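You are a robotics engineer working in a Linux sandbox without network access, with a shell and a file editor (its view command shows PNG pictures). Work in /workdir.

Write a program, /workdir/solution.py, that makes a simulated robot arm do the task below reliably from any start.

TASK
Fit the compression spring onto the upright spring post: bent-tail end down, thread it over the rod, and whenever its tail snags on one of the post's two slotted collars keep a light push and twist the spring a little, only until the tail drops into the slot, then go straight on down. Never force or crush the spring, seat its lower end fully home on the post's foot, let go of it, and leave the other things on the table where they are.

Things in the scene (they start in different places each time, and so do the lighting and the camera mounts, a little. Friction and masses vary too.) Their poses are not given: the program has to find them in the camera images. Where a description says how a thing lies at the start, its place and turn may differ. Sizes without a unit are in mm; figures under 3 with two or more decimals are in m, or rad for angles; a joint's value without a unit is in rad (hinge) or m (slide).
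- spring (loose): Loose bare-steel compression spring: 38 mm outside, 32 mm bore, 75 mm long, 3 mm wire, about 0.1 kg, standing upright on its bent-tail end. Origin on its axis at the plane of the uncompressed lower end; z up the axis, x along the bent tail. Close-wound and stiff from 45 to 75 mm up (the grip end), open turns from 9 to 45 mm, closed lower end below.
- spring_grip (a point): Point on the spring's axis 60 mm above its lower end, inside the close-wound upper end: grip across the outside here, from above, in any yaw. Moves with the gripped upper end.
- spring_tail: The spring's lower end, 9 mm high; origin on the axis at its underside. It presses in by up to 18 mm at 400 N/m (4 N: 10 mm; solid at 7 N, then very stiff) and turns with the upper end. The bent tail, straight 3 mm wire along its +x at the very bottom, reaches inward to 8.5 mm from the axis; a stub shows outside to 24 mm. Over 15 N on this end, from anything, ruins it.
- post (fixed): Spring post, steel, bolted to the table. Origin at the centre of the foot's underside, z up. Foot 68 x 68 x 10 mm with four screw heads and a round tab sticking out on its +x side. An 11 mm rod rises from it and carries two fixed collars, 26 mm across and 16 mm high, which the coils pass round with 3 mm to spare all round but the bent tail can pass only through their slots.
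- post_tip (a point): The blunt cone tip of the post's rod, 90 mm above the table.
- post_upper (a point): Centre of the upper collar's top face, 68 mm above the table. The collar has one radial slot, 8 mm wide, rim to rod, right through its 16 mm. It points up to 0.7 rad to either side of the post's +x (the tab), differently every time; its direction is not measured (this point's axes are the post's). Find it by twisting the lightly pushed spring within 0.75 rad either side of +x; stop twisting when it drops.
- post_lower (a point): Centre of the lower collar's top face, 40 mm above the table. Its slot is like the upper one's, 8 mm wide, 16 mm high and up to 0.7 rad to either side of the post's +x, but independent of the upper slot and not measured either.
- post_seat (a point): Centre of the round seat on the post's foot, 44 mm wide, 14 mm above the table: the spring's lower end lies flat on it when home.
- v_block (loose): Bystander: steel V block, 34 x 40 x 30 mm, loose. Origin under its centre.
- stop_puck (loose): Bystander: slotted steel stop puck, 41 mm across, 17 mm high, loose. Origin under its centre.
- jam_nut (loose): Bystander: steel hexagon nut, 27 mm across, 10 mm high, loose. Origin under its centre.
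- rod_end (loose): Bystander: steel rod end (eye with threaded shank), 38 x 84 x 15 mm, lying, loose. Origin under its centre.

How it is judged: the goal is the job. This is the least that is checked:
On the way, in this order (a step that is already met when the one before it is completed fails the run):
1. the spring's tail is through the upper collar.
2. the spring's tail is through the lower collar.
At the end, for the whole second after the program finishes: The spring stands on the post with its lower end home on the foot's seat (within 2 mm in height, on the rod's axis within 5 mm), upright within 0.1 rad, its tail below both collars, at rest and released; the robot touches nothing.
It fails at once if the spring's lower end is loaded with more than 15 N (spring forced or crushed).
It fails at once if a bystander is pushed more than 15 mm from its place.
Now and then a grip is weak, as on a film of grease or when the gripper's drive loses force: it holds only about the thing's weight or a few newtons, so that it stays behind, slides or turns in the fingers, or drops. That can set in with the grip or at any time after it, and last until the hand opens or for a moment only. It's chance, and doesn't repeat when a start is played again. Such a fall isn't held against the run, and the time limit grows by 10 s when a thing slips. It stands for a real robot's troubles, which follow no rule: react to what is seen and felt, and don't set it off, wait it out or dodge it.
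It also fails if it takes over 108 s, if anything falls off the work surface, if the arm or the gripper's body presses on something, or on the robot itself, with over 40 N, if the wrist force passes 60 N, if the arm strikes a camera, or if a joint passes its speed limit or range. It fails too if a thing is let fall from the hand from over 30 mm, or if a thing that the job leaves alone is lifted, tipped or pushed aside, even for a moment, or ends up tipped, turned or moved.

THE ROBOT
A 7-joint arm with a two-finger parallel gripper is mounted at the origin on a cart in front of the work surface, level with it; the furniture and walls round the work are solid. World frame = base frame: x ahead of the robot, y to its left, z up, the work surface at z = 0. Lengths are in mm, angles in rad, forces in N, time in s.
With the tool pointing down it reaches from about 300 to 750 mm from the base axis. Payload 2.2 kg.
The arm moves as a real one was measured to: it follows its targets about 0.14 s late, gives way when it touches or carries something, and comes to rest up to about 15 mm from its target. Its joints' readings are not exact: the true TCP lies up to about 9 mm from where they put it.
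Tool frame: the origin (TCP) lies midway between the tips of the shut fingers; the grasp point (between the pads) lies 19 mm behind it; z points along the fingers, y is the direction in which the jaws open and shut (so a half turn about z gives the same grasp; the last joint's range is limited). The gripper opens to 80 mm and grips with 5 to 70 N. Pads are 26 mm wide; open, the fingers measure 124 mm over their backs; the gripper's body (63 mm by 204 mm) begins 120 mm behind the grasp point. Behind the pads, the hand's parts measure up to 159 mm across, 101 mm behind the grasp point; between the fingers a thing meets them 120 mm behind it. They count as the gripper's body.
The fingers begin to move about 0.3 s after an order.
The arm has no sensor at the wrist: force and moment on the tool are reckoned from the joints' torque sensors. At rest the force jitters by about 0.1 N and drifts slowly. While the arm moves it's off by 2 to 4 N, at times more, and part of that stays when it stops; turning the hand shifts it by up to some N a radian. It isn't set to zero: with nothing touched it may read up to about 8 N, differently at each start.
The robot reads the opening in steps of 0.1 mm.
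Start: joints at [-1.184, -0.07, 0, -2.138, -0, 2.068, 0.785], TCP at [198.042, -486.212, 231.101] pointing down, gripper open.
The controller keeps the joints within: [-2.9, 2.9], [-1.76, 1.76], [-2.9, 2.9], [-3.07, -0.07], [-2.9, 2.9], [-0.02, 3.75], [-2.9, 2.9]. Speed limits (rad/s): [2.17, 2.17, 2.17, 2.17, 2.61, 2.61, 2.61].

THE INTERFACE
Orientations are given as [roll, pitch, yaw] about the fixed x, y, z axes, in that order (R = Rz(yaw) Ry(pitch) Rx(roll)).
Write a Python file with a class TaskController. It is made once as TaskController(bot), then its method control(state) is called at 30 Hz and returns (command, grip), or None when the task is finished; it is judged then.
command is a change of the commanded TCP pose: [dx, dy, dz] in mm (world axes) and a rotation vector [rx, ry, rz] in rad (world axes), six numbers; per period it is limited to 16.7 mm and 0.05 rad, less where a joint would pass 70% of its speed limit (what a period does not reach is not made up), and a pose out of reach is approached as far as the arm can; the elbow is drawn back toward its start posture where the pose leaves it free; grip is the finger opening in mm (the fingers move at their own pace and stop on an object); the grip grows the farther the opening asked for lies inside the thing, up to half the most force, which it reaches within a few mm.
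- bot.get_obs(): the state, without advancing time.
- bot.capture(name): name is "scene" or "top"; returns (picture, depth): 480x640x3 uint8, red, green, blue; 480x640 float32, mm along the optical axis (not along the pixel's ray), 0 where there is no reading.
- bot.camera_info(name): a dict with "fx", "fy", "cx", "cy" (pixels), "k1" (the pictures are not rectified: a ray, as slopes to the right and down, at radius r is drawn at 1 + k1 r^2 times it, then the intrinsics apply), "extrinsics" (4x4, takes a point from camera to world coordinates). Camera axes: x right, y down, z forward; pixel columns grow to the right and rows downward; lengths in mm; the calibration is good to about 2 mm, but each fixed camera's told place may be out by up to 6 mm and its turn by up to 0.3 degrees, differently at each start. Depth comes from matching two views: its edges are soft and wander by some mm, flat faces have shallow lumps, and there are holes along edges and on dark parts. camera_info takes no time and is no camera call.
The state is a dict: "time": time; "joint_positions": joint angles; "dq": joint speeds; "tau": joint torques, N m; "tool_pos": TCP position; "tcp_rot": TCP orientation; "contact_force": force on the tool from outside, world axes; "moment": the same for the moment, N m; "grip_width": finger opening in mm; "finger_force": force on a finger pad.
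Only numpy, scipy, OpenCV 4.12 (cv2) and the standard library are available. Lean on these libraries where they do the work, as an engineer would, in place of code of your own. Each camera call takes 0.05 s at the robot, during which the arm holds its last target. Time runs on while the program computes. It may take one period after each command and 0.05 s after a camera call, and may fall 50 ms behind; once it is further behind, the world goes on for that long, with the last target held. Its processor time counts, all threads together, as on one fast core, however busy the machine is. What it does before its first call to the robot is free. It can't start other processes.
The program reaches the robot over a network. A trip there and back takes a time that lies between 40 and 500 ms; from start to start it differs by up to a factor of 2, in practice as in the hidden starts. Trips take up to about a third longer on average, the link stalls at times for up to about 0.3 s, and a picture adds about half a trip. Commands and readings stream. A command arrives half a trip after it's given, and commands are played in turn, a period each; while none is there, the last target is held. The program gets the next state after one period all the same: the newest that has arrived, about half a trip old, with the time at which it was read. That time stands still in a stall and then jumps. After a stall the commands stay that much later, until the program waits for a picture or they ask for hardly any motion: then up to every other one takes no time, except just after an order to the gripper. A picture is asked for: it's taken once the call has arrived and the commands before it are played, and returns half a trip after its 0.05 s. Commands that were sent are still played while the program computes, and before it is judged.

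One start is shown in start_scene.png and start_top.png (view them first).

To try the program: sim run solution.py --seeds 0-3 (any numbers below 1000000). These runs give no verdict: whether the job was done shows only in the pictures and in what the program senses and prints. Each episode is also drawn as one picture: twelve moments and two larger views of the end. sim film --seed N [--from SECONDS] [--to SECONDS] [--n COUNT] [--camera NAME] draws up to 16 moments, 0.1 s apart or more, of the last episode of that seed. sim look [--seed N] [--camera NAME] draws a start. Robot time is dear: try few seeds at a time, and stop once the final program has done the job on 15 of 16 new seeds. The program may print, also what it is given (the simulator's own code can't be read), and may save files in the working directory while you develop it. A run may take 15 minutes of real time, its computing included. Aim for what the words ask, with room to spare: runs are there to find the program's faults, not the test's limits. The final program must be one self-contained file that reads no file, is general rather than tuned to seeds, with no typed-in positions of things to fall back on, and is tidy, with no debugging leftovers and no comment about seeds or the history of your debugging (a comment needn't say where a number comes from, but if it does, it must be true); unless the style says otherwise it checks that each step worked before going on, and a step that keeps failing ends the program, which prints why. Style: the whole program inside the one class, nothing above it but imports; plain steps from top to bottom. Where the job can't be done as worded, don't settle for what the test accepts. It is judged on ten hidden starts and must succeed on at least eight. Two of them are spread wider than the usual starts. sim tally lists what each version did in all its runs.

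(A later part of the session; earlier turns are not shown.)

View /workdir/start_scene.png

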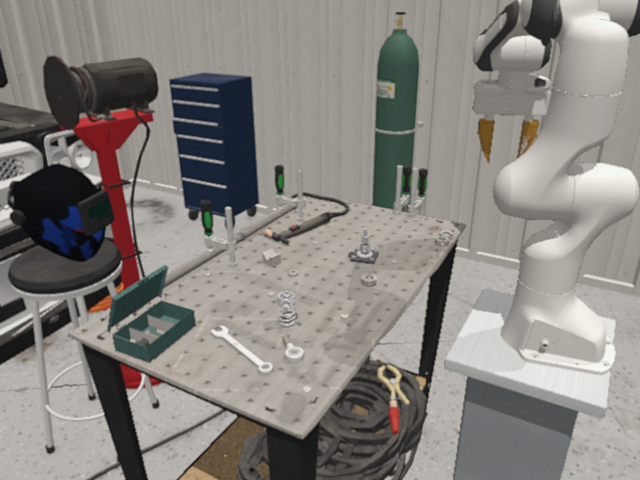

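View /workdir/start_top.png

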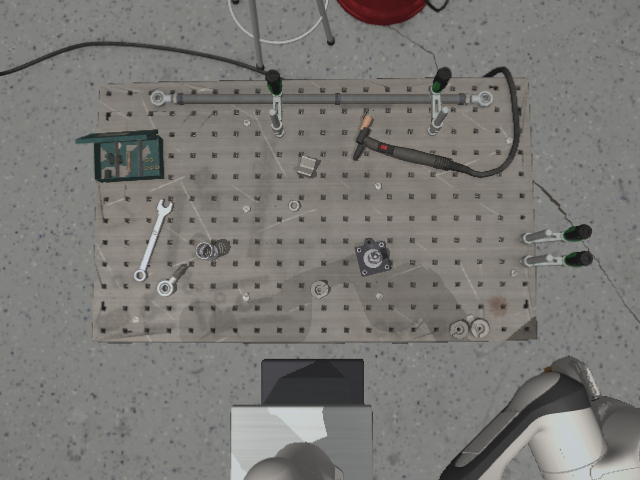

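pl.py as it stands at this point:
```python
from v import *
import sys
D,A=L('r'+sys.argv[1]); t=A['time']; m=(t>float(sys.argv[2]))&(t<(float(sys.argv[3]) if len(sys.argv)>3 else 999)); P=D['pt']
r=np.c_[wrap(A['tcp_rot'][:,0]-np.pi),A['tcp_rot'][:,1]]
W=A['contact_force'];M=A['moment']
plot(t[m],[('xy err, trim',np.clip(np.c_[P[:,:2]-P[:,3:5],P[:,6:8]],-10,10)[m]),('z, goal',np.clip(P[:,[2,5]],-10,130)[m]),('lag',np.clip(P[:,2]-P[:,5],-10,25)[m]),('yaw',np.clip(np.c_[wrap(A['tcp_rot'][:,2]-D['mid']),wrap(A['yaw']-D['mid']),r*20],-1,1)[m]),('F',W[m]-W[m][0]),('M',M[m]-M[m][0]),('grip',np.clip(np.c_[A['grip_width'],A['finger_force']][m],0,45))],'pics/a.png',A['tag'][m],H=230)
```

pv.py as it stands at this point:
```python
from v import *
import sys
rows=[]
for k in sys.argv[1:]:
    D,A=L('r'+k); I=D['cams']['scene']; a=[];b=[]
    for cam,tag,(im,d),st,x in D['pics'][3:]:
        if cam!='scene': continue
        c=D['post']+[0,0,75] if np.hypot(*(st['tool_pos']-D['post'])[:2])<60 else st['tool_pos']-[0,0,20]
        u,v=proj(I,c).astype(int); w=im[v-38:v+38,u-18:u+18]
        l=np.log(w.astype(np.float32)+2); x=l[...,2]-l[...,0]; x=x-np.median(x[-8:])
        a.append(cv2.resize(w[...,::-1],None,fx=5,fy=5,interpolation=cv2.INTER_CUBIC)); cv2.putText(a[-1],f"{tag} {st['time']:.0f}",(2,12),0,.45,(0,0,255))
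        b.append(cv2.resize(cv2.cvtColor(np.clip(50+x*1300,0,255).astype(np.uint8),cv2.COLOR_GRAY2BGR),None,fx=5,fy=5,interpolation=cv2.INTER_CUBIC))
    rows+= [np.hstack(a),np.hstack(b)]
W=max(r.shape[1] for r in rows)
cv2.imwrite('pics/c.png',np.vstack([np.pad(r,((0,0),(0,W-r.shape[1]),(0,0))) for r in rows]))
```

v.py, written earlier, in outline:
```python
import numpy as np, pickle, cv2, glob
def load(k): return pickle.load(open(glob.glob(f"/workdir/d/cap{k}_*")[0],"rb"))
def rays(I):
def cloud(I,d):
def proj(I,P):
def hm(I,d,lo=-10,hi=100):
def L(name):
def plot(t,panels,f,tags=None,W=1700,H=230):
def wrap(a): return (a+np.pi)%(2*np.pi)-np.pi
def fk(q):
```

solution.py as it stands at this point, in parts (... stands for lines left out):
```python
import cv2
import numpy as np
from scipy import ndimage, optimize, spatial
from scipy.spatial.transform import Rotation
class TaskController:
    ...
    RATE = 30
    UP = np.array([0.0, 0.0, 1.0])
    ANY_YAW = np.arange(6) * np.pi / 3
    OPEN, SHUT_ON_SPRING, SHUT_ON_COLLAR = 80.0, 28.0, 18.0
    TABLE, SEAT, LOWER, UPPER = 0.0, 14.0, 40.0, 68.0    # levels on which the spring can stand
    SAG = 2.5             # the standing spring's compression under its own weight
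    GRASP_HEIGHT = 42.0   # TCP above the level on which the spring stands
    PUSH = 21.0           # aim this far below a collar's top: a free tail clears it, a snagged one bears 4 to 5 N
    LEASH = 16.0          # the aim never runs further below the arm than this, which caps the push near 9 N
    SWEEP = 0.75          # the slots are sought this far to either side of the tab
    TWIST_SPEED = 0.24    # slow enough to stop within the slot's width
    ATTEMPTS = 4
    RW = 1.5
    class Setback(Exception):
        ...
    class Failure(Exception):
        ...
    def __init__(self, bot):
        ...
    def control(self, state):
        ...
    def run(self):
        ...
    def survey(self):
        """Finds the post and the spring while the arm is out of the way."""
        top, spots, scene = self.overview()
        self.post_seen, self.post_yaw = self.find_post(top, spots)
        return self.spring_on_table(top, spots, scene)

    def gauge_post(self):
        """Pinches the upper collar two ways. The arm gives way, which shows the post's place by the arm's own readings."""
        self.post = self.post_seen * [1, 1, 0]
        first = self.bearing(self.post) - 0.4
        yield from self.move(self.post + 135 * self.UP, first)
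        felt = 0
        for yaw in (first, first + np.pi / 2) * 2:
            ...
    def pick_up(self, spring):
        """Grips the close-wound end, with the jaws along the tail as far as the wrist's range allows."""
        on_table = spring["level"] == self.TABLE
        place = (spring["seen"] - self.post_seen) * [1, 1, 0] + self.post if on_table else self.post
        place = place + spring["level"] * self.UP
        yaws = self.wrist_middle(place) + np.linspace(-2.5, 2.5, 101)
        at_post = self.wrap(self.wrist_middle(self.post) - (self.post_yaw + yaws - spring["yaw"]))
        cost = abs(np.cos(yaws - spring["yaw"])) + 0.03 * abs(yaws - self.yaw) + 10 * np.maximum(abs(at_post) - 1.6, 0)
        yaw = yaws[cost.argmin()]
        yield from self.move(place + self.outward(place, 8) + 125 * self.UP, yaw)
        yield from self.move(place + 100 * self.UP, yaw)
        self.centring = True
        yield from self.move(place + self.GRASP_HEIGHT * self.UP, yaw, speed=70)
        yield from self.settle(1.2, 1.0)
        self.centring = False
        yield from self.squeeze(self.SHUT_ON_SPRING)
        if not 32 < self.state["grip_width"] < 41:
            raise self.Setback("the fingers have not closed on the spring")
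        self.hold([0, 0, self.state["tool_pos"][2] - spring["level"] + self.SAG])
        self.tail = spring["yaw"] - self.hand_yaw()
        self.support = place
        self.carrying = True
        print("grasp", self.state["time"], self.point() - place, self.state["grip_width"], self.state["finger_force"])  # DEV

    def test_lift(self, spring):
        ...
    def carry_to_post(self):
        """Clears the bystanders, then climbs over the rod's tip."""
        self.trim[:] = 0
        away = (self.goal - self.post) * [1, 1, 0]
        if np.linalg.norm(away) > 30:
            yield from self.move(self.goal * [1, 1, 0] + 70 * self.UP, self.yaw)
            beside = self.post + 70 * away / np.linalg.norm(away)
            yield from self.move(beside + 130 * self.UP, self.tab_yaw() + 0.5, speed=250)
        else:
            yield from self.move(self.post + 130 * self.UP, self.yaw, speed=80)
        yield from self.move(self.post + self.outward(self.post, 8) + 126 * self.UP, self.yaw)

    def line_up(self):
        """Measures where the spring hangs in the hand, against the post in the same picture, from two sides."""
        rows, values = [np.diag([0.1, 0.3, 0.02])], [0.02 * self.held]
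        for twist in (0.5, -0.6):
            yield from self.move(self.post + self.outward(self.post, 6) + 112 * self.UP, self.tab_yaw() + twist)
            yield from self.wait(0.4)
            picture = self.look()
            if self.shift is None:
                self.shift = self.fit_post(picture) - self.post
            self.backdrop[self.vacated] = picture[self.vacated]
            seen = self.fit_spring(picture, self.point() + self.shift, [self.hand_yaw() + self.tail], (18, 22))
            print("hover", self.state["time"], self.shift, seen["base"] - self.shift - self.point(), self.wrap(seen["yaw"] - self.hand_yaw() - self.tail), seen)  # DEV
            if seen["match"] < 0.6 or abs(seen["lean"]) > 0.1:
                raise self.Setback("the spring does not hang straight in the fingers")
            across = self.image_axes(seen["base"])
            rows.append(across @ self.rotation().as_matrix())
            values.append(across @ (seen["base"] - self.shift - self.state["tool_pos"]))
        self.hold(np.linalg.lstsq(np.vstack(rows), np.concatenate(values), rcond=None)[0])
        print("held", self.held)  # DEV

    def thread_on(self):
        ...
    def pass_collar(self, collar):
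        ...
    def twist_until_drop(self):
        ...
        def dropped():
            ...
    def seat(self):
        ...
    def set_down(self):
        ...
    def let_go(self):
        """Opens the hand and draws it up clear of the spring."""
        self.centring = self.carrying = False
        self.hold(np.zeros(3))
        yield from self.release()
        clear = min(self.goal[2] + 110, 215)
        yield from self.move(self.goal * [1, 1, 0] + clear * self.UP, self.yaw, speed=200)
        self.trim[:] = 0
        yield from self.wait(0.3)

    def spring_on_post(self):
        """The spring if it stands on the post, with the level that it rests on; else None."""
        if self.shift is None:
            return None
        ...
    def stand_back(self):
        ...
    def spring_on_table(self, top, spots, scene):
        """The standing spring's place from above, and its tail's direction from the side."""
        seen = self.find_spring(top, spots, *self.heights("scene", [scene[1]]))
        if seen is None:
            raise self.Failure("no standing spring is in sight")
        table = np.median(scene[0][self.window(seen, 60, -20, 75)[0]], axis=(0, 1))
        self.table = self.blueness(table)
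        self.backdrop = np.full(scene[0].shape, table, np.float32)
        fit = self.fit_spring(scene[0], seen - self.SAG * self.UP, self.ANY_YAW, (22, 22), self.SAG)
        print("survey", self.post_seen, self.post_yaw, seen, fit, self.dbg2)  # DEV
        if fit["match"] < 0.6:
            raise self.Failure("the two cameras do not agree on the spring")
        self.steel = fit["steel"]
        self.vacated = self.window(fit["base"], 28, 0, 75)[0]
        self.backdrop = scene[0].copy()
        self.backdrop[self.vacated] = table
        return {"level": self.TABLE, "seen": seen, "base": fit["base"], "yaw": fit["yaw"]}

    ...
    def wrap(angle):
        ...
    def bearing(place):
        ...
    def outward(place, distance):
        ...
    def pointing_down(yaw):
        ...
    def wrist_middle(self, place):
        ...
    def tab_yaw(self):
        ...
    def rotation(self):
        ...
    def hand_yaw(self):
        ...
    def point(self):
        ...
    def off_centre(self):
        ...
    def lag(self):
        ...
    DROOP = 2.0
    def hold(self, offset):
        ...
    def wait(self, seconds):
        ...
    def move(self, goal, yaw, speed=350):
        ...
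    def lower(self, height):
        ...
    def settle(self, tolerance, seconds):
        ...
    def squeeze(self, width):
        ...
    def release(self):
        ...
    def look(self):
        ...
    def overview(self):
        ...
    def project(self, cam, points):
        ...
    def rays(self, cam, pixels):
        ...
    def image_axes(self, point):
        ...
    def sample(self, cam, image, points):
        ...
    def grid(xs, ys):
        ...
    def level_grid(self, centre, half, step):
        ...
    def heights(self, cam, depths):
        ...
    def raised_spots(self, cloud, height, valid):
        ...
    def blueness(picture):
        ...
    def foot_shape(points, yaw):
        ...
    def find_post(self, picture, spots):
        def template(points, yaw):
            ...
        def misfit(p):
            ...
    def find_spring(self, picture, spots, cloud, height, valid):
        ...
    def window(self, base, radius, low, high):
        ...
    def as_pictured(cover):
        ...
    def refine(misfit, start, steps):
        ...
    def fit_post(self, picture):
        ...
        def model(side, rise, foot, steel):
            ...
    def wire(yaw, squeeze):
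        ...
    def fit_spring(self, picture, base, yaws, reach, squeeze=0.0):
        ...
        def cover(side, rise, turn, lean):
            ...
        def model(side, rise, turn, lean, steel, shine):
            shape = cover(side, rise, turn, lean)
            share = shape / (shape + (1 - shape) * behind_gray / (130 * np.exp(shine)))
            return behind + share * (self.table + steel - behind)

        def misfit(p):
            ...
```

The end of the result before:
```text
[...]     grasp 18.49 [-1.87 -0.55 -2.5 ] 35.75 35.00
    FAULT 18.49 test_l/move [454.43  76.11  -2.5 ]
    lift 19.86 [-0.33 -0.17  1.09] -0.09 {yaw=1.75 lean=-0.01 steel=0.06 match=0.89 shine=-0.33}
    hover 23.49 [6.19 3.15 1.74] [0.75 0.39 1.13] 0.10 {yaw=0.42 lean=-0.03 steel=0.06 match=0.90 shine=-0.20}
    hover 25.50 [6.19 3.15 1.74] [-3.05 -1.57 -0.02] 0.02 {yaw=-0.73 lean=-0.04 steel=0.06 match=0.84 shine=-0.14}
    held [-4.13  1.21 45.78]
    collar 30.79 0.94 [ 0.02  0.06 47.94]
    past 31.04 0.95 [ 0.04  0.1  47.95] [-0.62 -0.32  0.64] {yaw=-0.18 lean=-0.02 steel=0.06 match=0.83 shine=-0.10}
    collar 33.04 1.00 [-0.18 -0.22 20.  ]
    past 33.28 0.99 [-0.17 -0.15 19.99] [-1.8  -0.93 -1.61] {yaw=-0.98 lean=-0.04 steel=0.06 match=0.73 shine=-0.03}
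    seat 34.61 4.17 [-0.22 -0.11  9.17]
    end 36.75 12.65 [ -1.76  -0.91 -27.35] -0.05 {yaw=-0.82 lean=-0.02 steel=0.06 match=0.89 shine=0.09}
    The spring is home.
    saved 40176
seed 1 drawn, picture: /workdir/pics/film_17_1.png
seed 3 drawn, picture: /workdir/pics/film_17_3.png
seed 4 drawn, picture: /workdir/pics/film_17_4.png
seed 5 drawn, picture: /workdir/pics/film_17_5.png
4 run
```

```bash
cd /workdir; python3 pl.py 42516 25; python3 pv.py 42516; python3 -c "
from v import *
for k in (42516,42668,40176):
    D,A=L(f'r{k}'); i=np.searchsorted(A['time'],31); print(A['grip_width'][i],A['finger_force'][i])"
```

View /workdir/pics/a.png

View /workdir/pics/film_17_4.png

```text
37.875 0.8835018826266605
37.875 2.6033517520409077
37.976000000000006 1.3308268578839488
```

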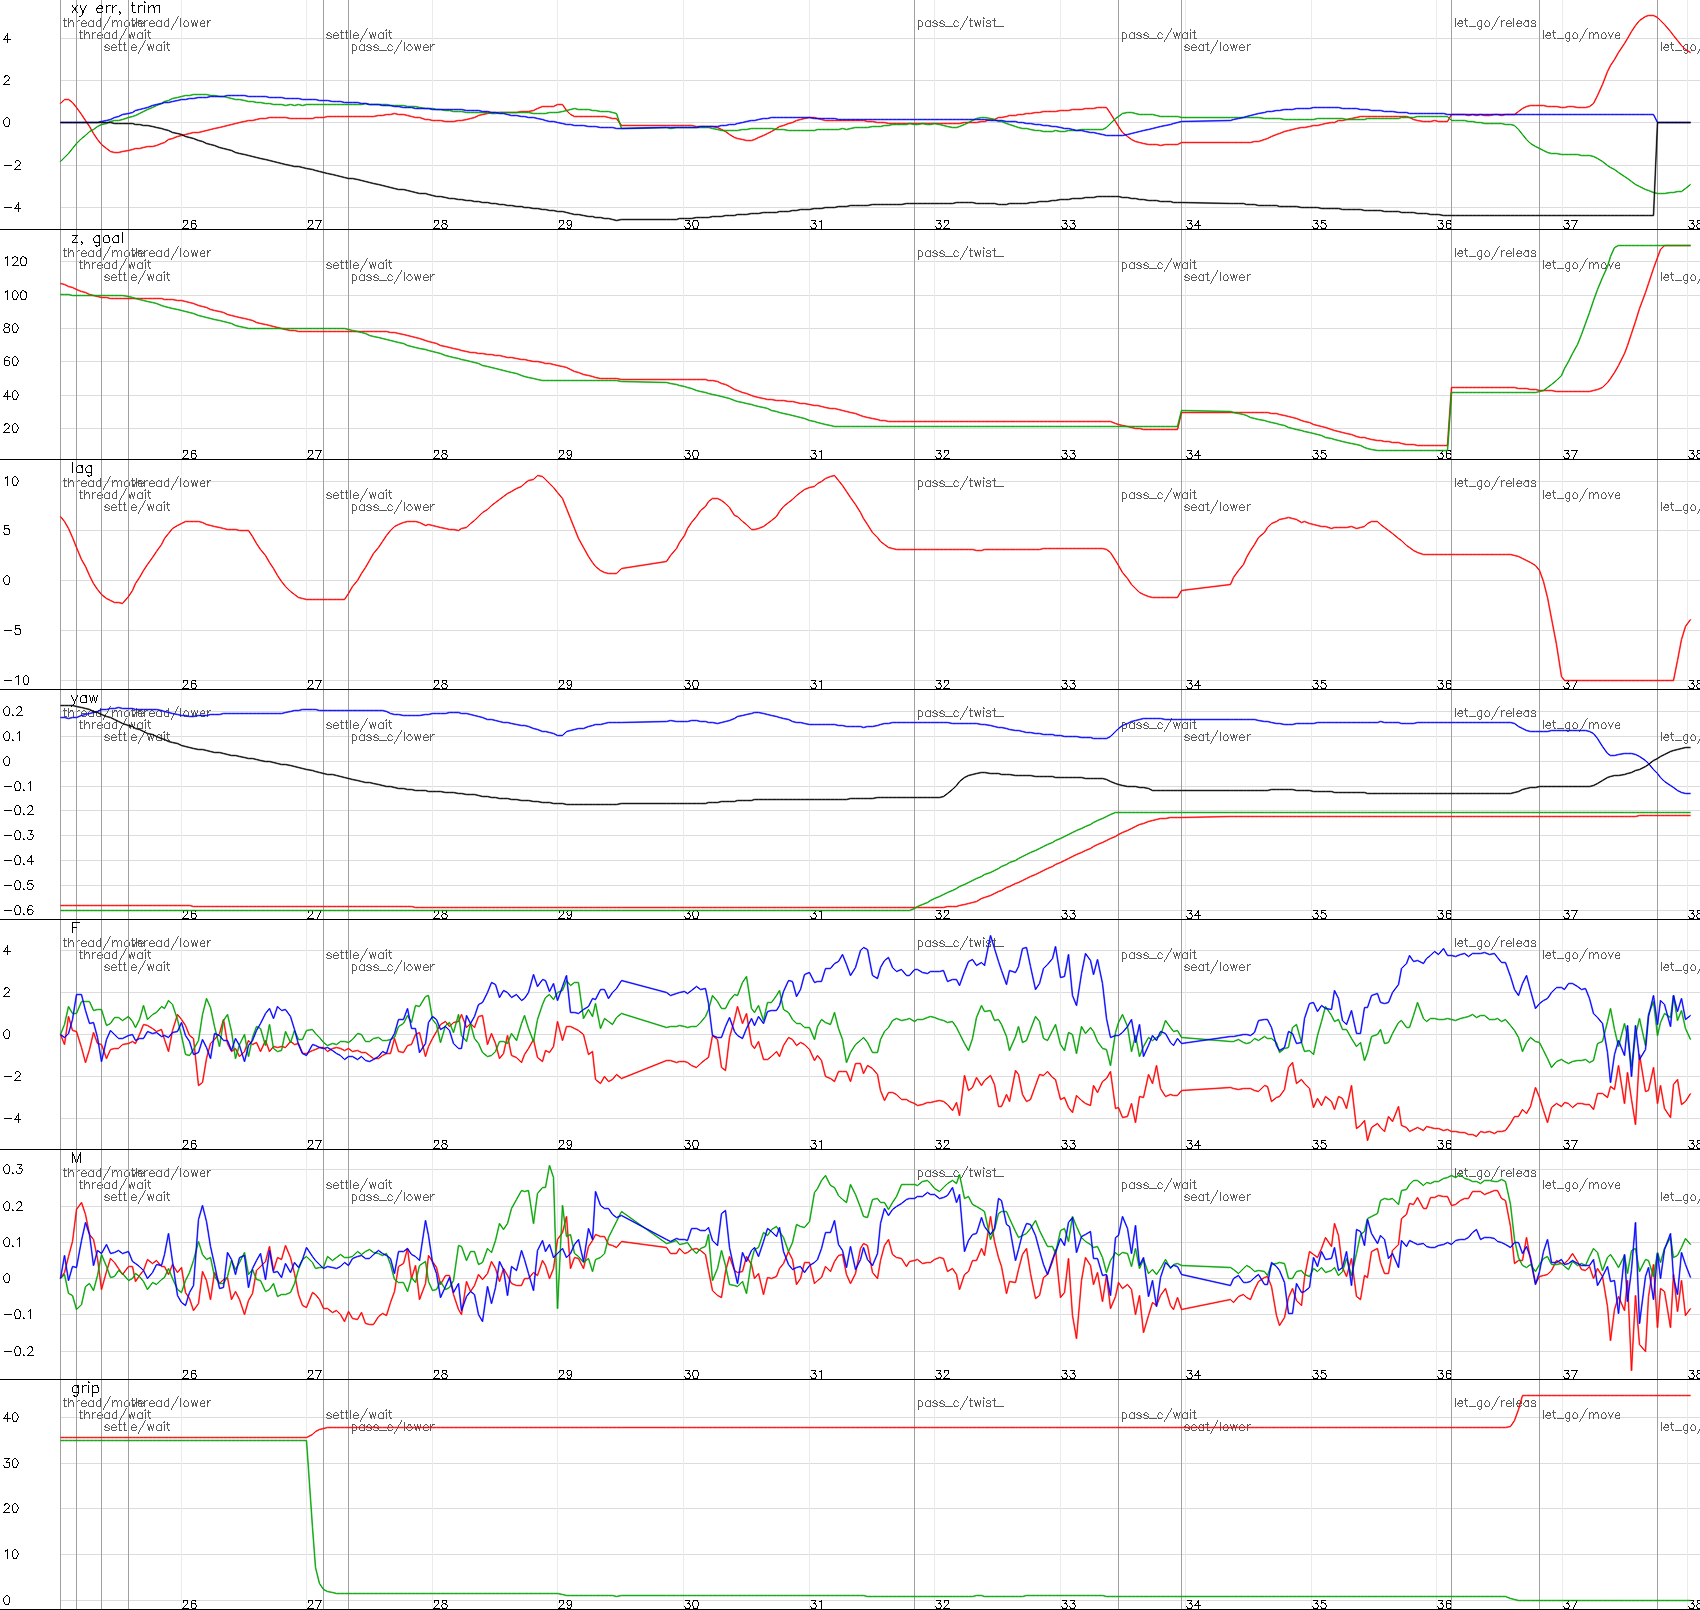

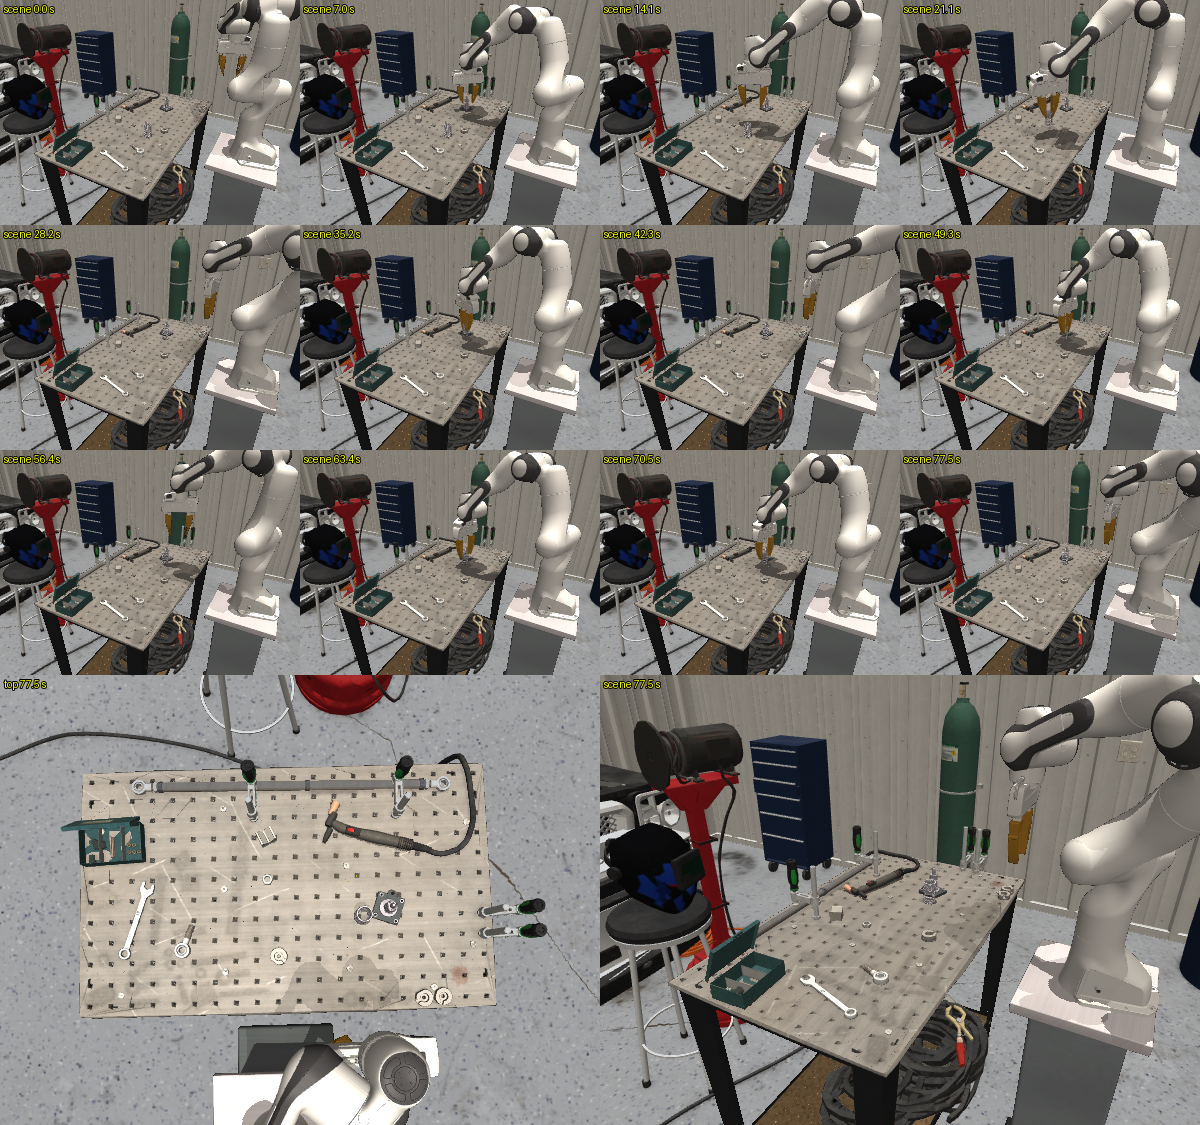

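```bash
cd /workdir; python3 - <<'E'
s=open('solution.py').read()
def rep(a,b):
    global s
    assert s.count(a)==1,(a,s.count(a)); s=s.replace(a,b)
rep('''        self.post_seen, self.post_yaw = self.find_post(top, spots)
        return self.spring_on_table(top, spots, scene)
''','''        self.post_seen, self.post_yaw = self.find_post(top, spots)
        table = np.median(scene[0][self.window(self.post_seen, 150, 0, 0)[0]], axis=(0, 1))
        self.table = self.blueness(table)
        self.backdrop = np.full(scene[0].shape, table, np.float32)
        spring = self.spring_on_table(top, spots, scene)
        self.vacated = self.window(spring["base"], 28, 0, 75)[0]
        self.backdrop = scene[0].copy()
        self.backdrop[self.vacated] = table
        return spring
''')
rep('''        table = np.median(scene[0][self.window(seen, 60, -20, 75)[0]], axis=(0, 1))
        self.table = self.blueness(table)
        self.backdrop = np.full(scene[0].shape, table, np.float32)
        fit =''','''        fit =''')
rep('''        self.vacated = self.window(fit["base"], 28, 0, 75)[0]
        self.backdrop = scene[0].copy()
        self.backdrop[self.vacated] = table
''','')
rep('''                self.shift = self.fit_post(picture) - self.post
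            self.backdrop[self.vacated] = picture[self.vacated]
''','''                self.shift = self.fit_post(picture) - self.post
                self.backdrop[self.vacated] = picture[self.vacated]
''')
rep("np.exp(shine)","np.exp(np.tanh(shine))")
rep('''        yaw = yaws[cost.argmin()]
''','''        if on_table and np.linalg.norm(place - self.post) < 90:
            cost += 3 * abs(np.sin(yaws - self.bearing(place - self.post)))
        yaw = yaws[cost.argmin()]
''')
a=s.index("        self.trim[:] = 0\n        away");b=s.index("        yield from self.move(self.post + self.outward(self.post, 8) + 126")
s=s[:a]+'''        self.trim[:] = 0
        away = (self.goal - self.post) * [1, 1, 0]
        if np.linalg.norm(away) > 100:
            yield from self.move(self.goal * [1, 1, 0] + 60 * self.UP, self.yaw)
            beside = self.post + 80 * away / np.linalg.norm(away)
            yield from self.move(beside + 58 * self.UP, self.tab_yaw() + 0.5, speed=250)
        yield from self.move(self.goal * [1, 1, 0] + 132 * self.UP, self.yaw, speed=150)
'''+s[b:]
open('solution.py','w').write(s)
E
cat > f1.py <<'E'
FAULTS={42735:(lambda s,w:w.startswith("carry") and np.linalg.norm((s.point()-s.post)[:2])<290,46,.5),
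 40176:(lambda s,w:w.startswith("thread"),46,.5)}
def _tw(s):
    k=int(s.cams['top']['extrinsics'][0,3]*100)
    if k in (42516,40955) and not s.fs.get("x"):
        s.fs["x"]=1; raise s.Setback("injected")
    yield from _T.twist_until_drop(s)
TaskController.twist_until_drop=_tw
E
cat solution.py dev.py f1.py flt.py > r.py; sim run r.py --seeds 1,6,4,5 | grep -v -e gauge; python3 pv.py 42516 40176
```

View /workdir/pics/c.png

```text
seed 1: ran (51.61 s, 2.54 s of it while the program computed)
  peaks (forces smoothed over 0.04 s; joint_speed as a share of its limit): {'wrist_N': 9.85, 'joint_speed': 0.51}
  printed:
    survey [ 606.55 -115.86   -2.45] 0.36 [473.2   45.44  -2.08] {yaw=0.63 lean=0.01 steel=0.08 match=0.97 shine=-0.04} [(0.63, 262.1), (0.85, 263.2), (1.25, 265.8), (2.08, 280.3), (-0.97, 288.4), (0.65, 262.2)]
    grasp 18.26 [-1.15 -0.8  -2.5 ] 35.65 35.00
    lift 19.62 [-3.18 -1.63  0.44] 0.00 {yaw=0.63 lean=-0.01 steel=0.08 match=0.98 shine=-0.26}
    hover 23.66 [ 5.08  2.77 -7.87] [-0.67 -0.37 -1.07] 0.07 {yaw=0.92 lean=-0.01 steel=0.08 match=0.96 shine=0.06}
    hover 25.74 [ 5.08  2.77 -7.87] [ 0.32  0.17 -0.77] 0.10 {yaw=-0.12 lean=-0.01 steel=0.09 match=0.96 shine=-0.19}
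    held [ 1.01 -0.37 45.17]
    collar 30.93 2.97 [ 0.58  2.09 49.97]
    past 31.22 2.95 [ 0.56  2.04 49.95] [0.62 0.34 2.1 ] {yaw=-0.17 lean=0.02 steel=0.09 match=0.95 shine=-0.25}
    collar 33.28 9.19 [ 0.15 -2.14 28.19]
    Setback at 33 s: injected
    end 37.92 35.41 [ 2.42  1.33 -4.59] 0.09 {yaw=-0.15 lean=0.14 steel=0.08 match=0.95 shine=0.48}
    grasp 42.20 [-0.37  0.17 -2.5 ] 36.16 35.00
    collar 43.63 9.83 [ 0.15 -0.29 28.83]
    drop 45.44 -0.16
    past 46.21 0.92 [-0.87  0.   19.92] [ 2.55  1.4  -0.68] {yaw=1.14 lean=0.02 steel=0.08 match=0.92 shine=-0.28}
    seat 47.55 5.69 [-0.07 -0.18 10.69]
    end 49.76 16.69 [  2.54   1.4  -23.31] 1.16 {yaw=1.35 lean=0.02 steel=0.08 match=0.98 shine=-0.02}
    The spring is home.
    saved 42516
seed 6: ran (52.56 s, 1.82 s of it while the program computed)
  peaks (forces smoothed over 0.04 s; joint_speed as a share of its limit): {'wrist_N': 4.24, 'joint_speed': 0.59}
  printed:
    survey [ 608.81 -126.36   -3.72] -0.09 [547.16 134.2   -4.41] {yaw=-0.67 lean=-0.00 steel=0.05 match=0.98 shine=1.11} [(-0.63, 82.8), (-0.15, 85.9), (1.61, 103.2), (-0.68, 82.7), (-0.67, 82.7), (-0.67, 82.6)]
    grasp 17.73 [-1.21 -2.59 -2.5 ] 35.85 35.00
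    lift 19.15 [-0.06 -0.04 -0.53] -0.13 {yaw=-0.81 lean=0.02 steel=0.06 match=0.98 shine=0.83}
    hover 23.60 [7.83 4.21 1.82] [-0.66 -0.36 -2.97] -0.02 {yaw=0.38 lean=-0.02 steel=0.06 match=0.96 shine=0.39}
    hover 25.56 [7.83 4.21 1.82] [ 3.71  2.02 -1.46] -0.08 {yaw=-0.75 lean=0.01 steel=0.06 match=0.95 shine=0.36}
    held [ 5.12 -0.57 43.82]
    collar 30.59 0.29 [-0.82 -0.73 47.29]
    past 30.82 0.29 [-0.73 -0.38 47.29] [0.67 0.36 0.48] {yaw=-0.58 lean=0.04 steel=0.05 match=0.94 shine=0.35}
    collar 32.88 9.01 [ 0.49  0.11 28.01]
    Setback at 33 s: injected
    end 37.48 33.97 [ 0.67  0.37 -6.03] 0.53 {yaw=-0.16 lean=0.03 steel=0.05 match=0.96 shine=0.83}
    grasp 41.73 [ 0.04  0.93 -2.5 ] 36.26 35.00
    collar 43.17 9.54 [ 0.43  0.65 28.54]
    drop 46.70 0.21
    past 47.51 0.23 [-1.68  1.44 19.23] [ 2.16  1.18 -1.23] {yaw=0.55 lean=0.05 steel=0.05 match=0.90 shine=0.11}
    seat 48.77 4.94 [-0.7   0.62  9.94]
    end 50.89 16.17 [  2.18   1.19 -23.83] 1.73 {yaw=1.84 lean=0.01 steel=0.05 match=0.95 shine=-0.10}
    The spring is home.
    saved 40955
seed 4: ran (55.73 s, 1.63 s of it while the program computed)
  peaks (forces smoothed over 0.04 s; joint_speed as a share of its limit): {'wrist_N': 9.76, 'joint_speed': 0.51}
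  printed:
    survey [ 533.74 -274.92   -4.24] -0.34 [487.89  77.12  -4.11] {yaw=0.94 lean=0.00 steel=0.07 match=0.97 shine=0.18} [(0.93, 66.9), (0.94, 66.9), (1.68, 72.5), (2.24, 81.4), (2.85, 91.0), (0.94, 66.8)]
    grasp 18.58 [ 2.44 -1.85 -2.5 ] 35.75 35.00
    lift 20.13 [-2.35 -1.28  0.39] -0.07 {yaw=0.87 lean=0.00 steel=0.07 match=0.96 shine=-0.13}
    FAULT 21.42 carry_/move [503.1    2.82  53.34]
    Setback at 23 s: the spring has left the fingers
    survey [ 533.74 -274.92   -4.24] -0.34 [ 507.65 -145.43   -4.24] {yaw=0.37 lean=0.01 steel=0.07 match=0.94 shine=0.09} [(0.42, 31.0), (0.41, 31.1), (0.95, 33.1), (1.63, 37.9), (0.37, 30.7), (0.39, 30.8)]
    grasp 33.39 [-0.59  0.32 -2.5 ] 35.75 35.00
    lift 34.75 [-1.06 -0.49 -0.06] -0.03 {yaw=0.34 lean=-0.01 steel=0.07 match=0.92 shine=-0.23}
    hover 38.62 [3.58 1.54 0.67] [ 0.83  0.36 -0.53] 0.06 {yaw=0.21 lean=0.01 steel=0.07 match=0.89 shine=-0.22}
    hover 40.62 [3.58 1.54 0.67] [ 0.42  0.18 -0.29] 0.10 {yaw=-0.82 lean=-0.01 steel=0.07 match=0.85 shine=-0.09}
    held [ 0.28  0.78 44.97]
    collar 45.67 0.31 [ 0.11  0.21 47.31]
    past 45.97 0.31 [ 0.15  0.23 47.31] [-0.34 -0.15 -1.51] {yaw=-0.99 lean=-0.01 steel=0.07 match=0.82 shine=-0.39}
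    collar 48.02 9.10 [ 0.62 -0.13 28.1 ]
    drop 49.64 -0.21
    past 50.45 0.96 [-0.98  1.11 19.96] [-0.28 -0.12 -1.13] {yaw=-0.54 lean=-0.00 steel=0.07 match=0.88 shine=-0.21}
    seat 51.71 4.20 [-0.71  1.    9.2 ]
    end 53.98 11.77 [  0.08   0.04 -28.23] 0.14 {yaw=-0.41 lean=0.01 steel=0.07 match=0.90 shine=-0.17}
    The spring is home.
    saved 42735
seed 5: ran (51.0 s, 2.62 s of it while the program computed)
  peaks (forces smoothed over 0.04 s; joint_speed as a share of its limit): {'wrist_N': 6.02, 'joint_speed': 0.53}
  printed:
    survey [544.96 -90.84  -4.27] -0.17 [453.33  82.36  -4.4 ] {yaw=1.87 lean=0.01 steel=0.07 match=0.94 shine=0.16} [(1.87, 362.7), (1.93, 363.1), (1.93, 363.1), (2.52, 370.9), (2.69, 373.2), (0.14, 392.2)]
    grasp 18.84 [-2.07 -0.62 -2.5 ] 35.85 35.00
    lift 20.23 [-0.08 -0.04  1.08] -0.12 {yaw=1.75 lean=-0.00 steel=0.07 match=0.90 shine=-0.17}
    hover 24.82 [6.22 3.17 1.35] [1.06 0.55 2.37] -0.04 {yaw=0.28 lean=0.00 steel=0.07 match=0.87 shine=-0.04}
    hover 26.81 [6.22 3.17 1.35] [-3.26 -1.68  0.59] -0.02 {yaw=-0.77 lean=-0.05 steel=0.06 match=0.85 shine=-0.13}
    held [-4.62  1.36 45.05]
    FAULT 26.81 thread/move [ 547.22 -103.42  109.23]
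    Setback at 28 s: the spring has left the fingers
    end 29.99 48.54 [-3.12 -1.61  8.54] 0.56 {yaw=-0.22 lean=0.20 steel=0.07 match=0.79 shine=-1.57}
    Setback at 34 s: the fingers have not closed on the spring
    end 36.32 44.98 [2.07 1.07 4.98] -1.04 {yaw=-1.86 lean=0.41 steel=0.07 match=0.81 shine=-0.69}
    Setback at 40 s: the fingers have not closed on the spring
    end 42.72 44.53 [1.95 1.   4.53] -2.04 {yaw=-2.91 lean=0.41 steel=0.06 match=0.80 shine=-0.74}
    Setback at 47 s: the fingers have not closed on the spring
    end 49.16 46.36 [0.15 0.08 6.36] -1.11 {yaw=-2.03 lean=0.39 steel=0.06 match=0.78 shine=-0.66}
    Stopped: the spring is not home after 4 attempts
    saved 40176
seed 1 drawn, picture: /workdir/pics/film_21_1.png
seed 4 drawn, picture: /workdir/pics/film_21_4.png
seed 5 drawn, picture: /workdir/pics/film_21_5.png
seed 6 drawn, picture: /workdir/pics/film_21_6.png
4 run
```

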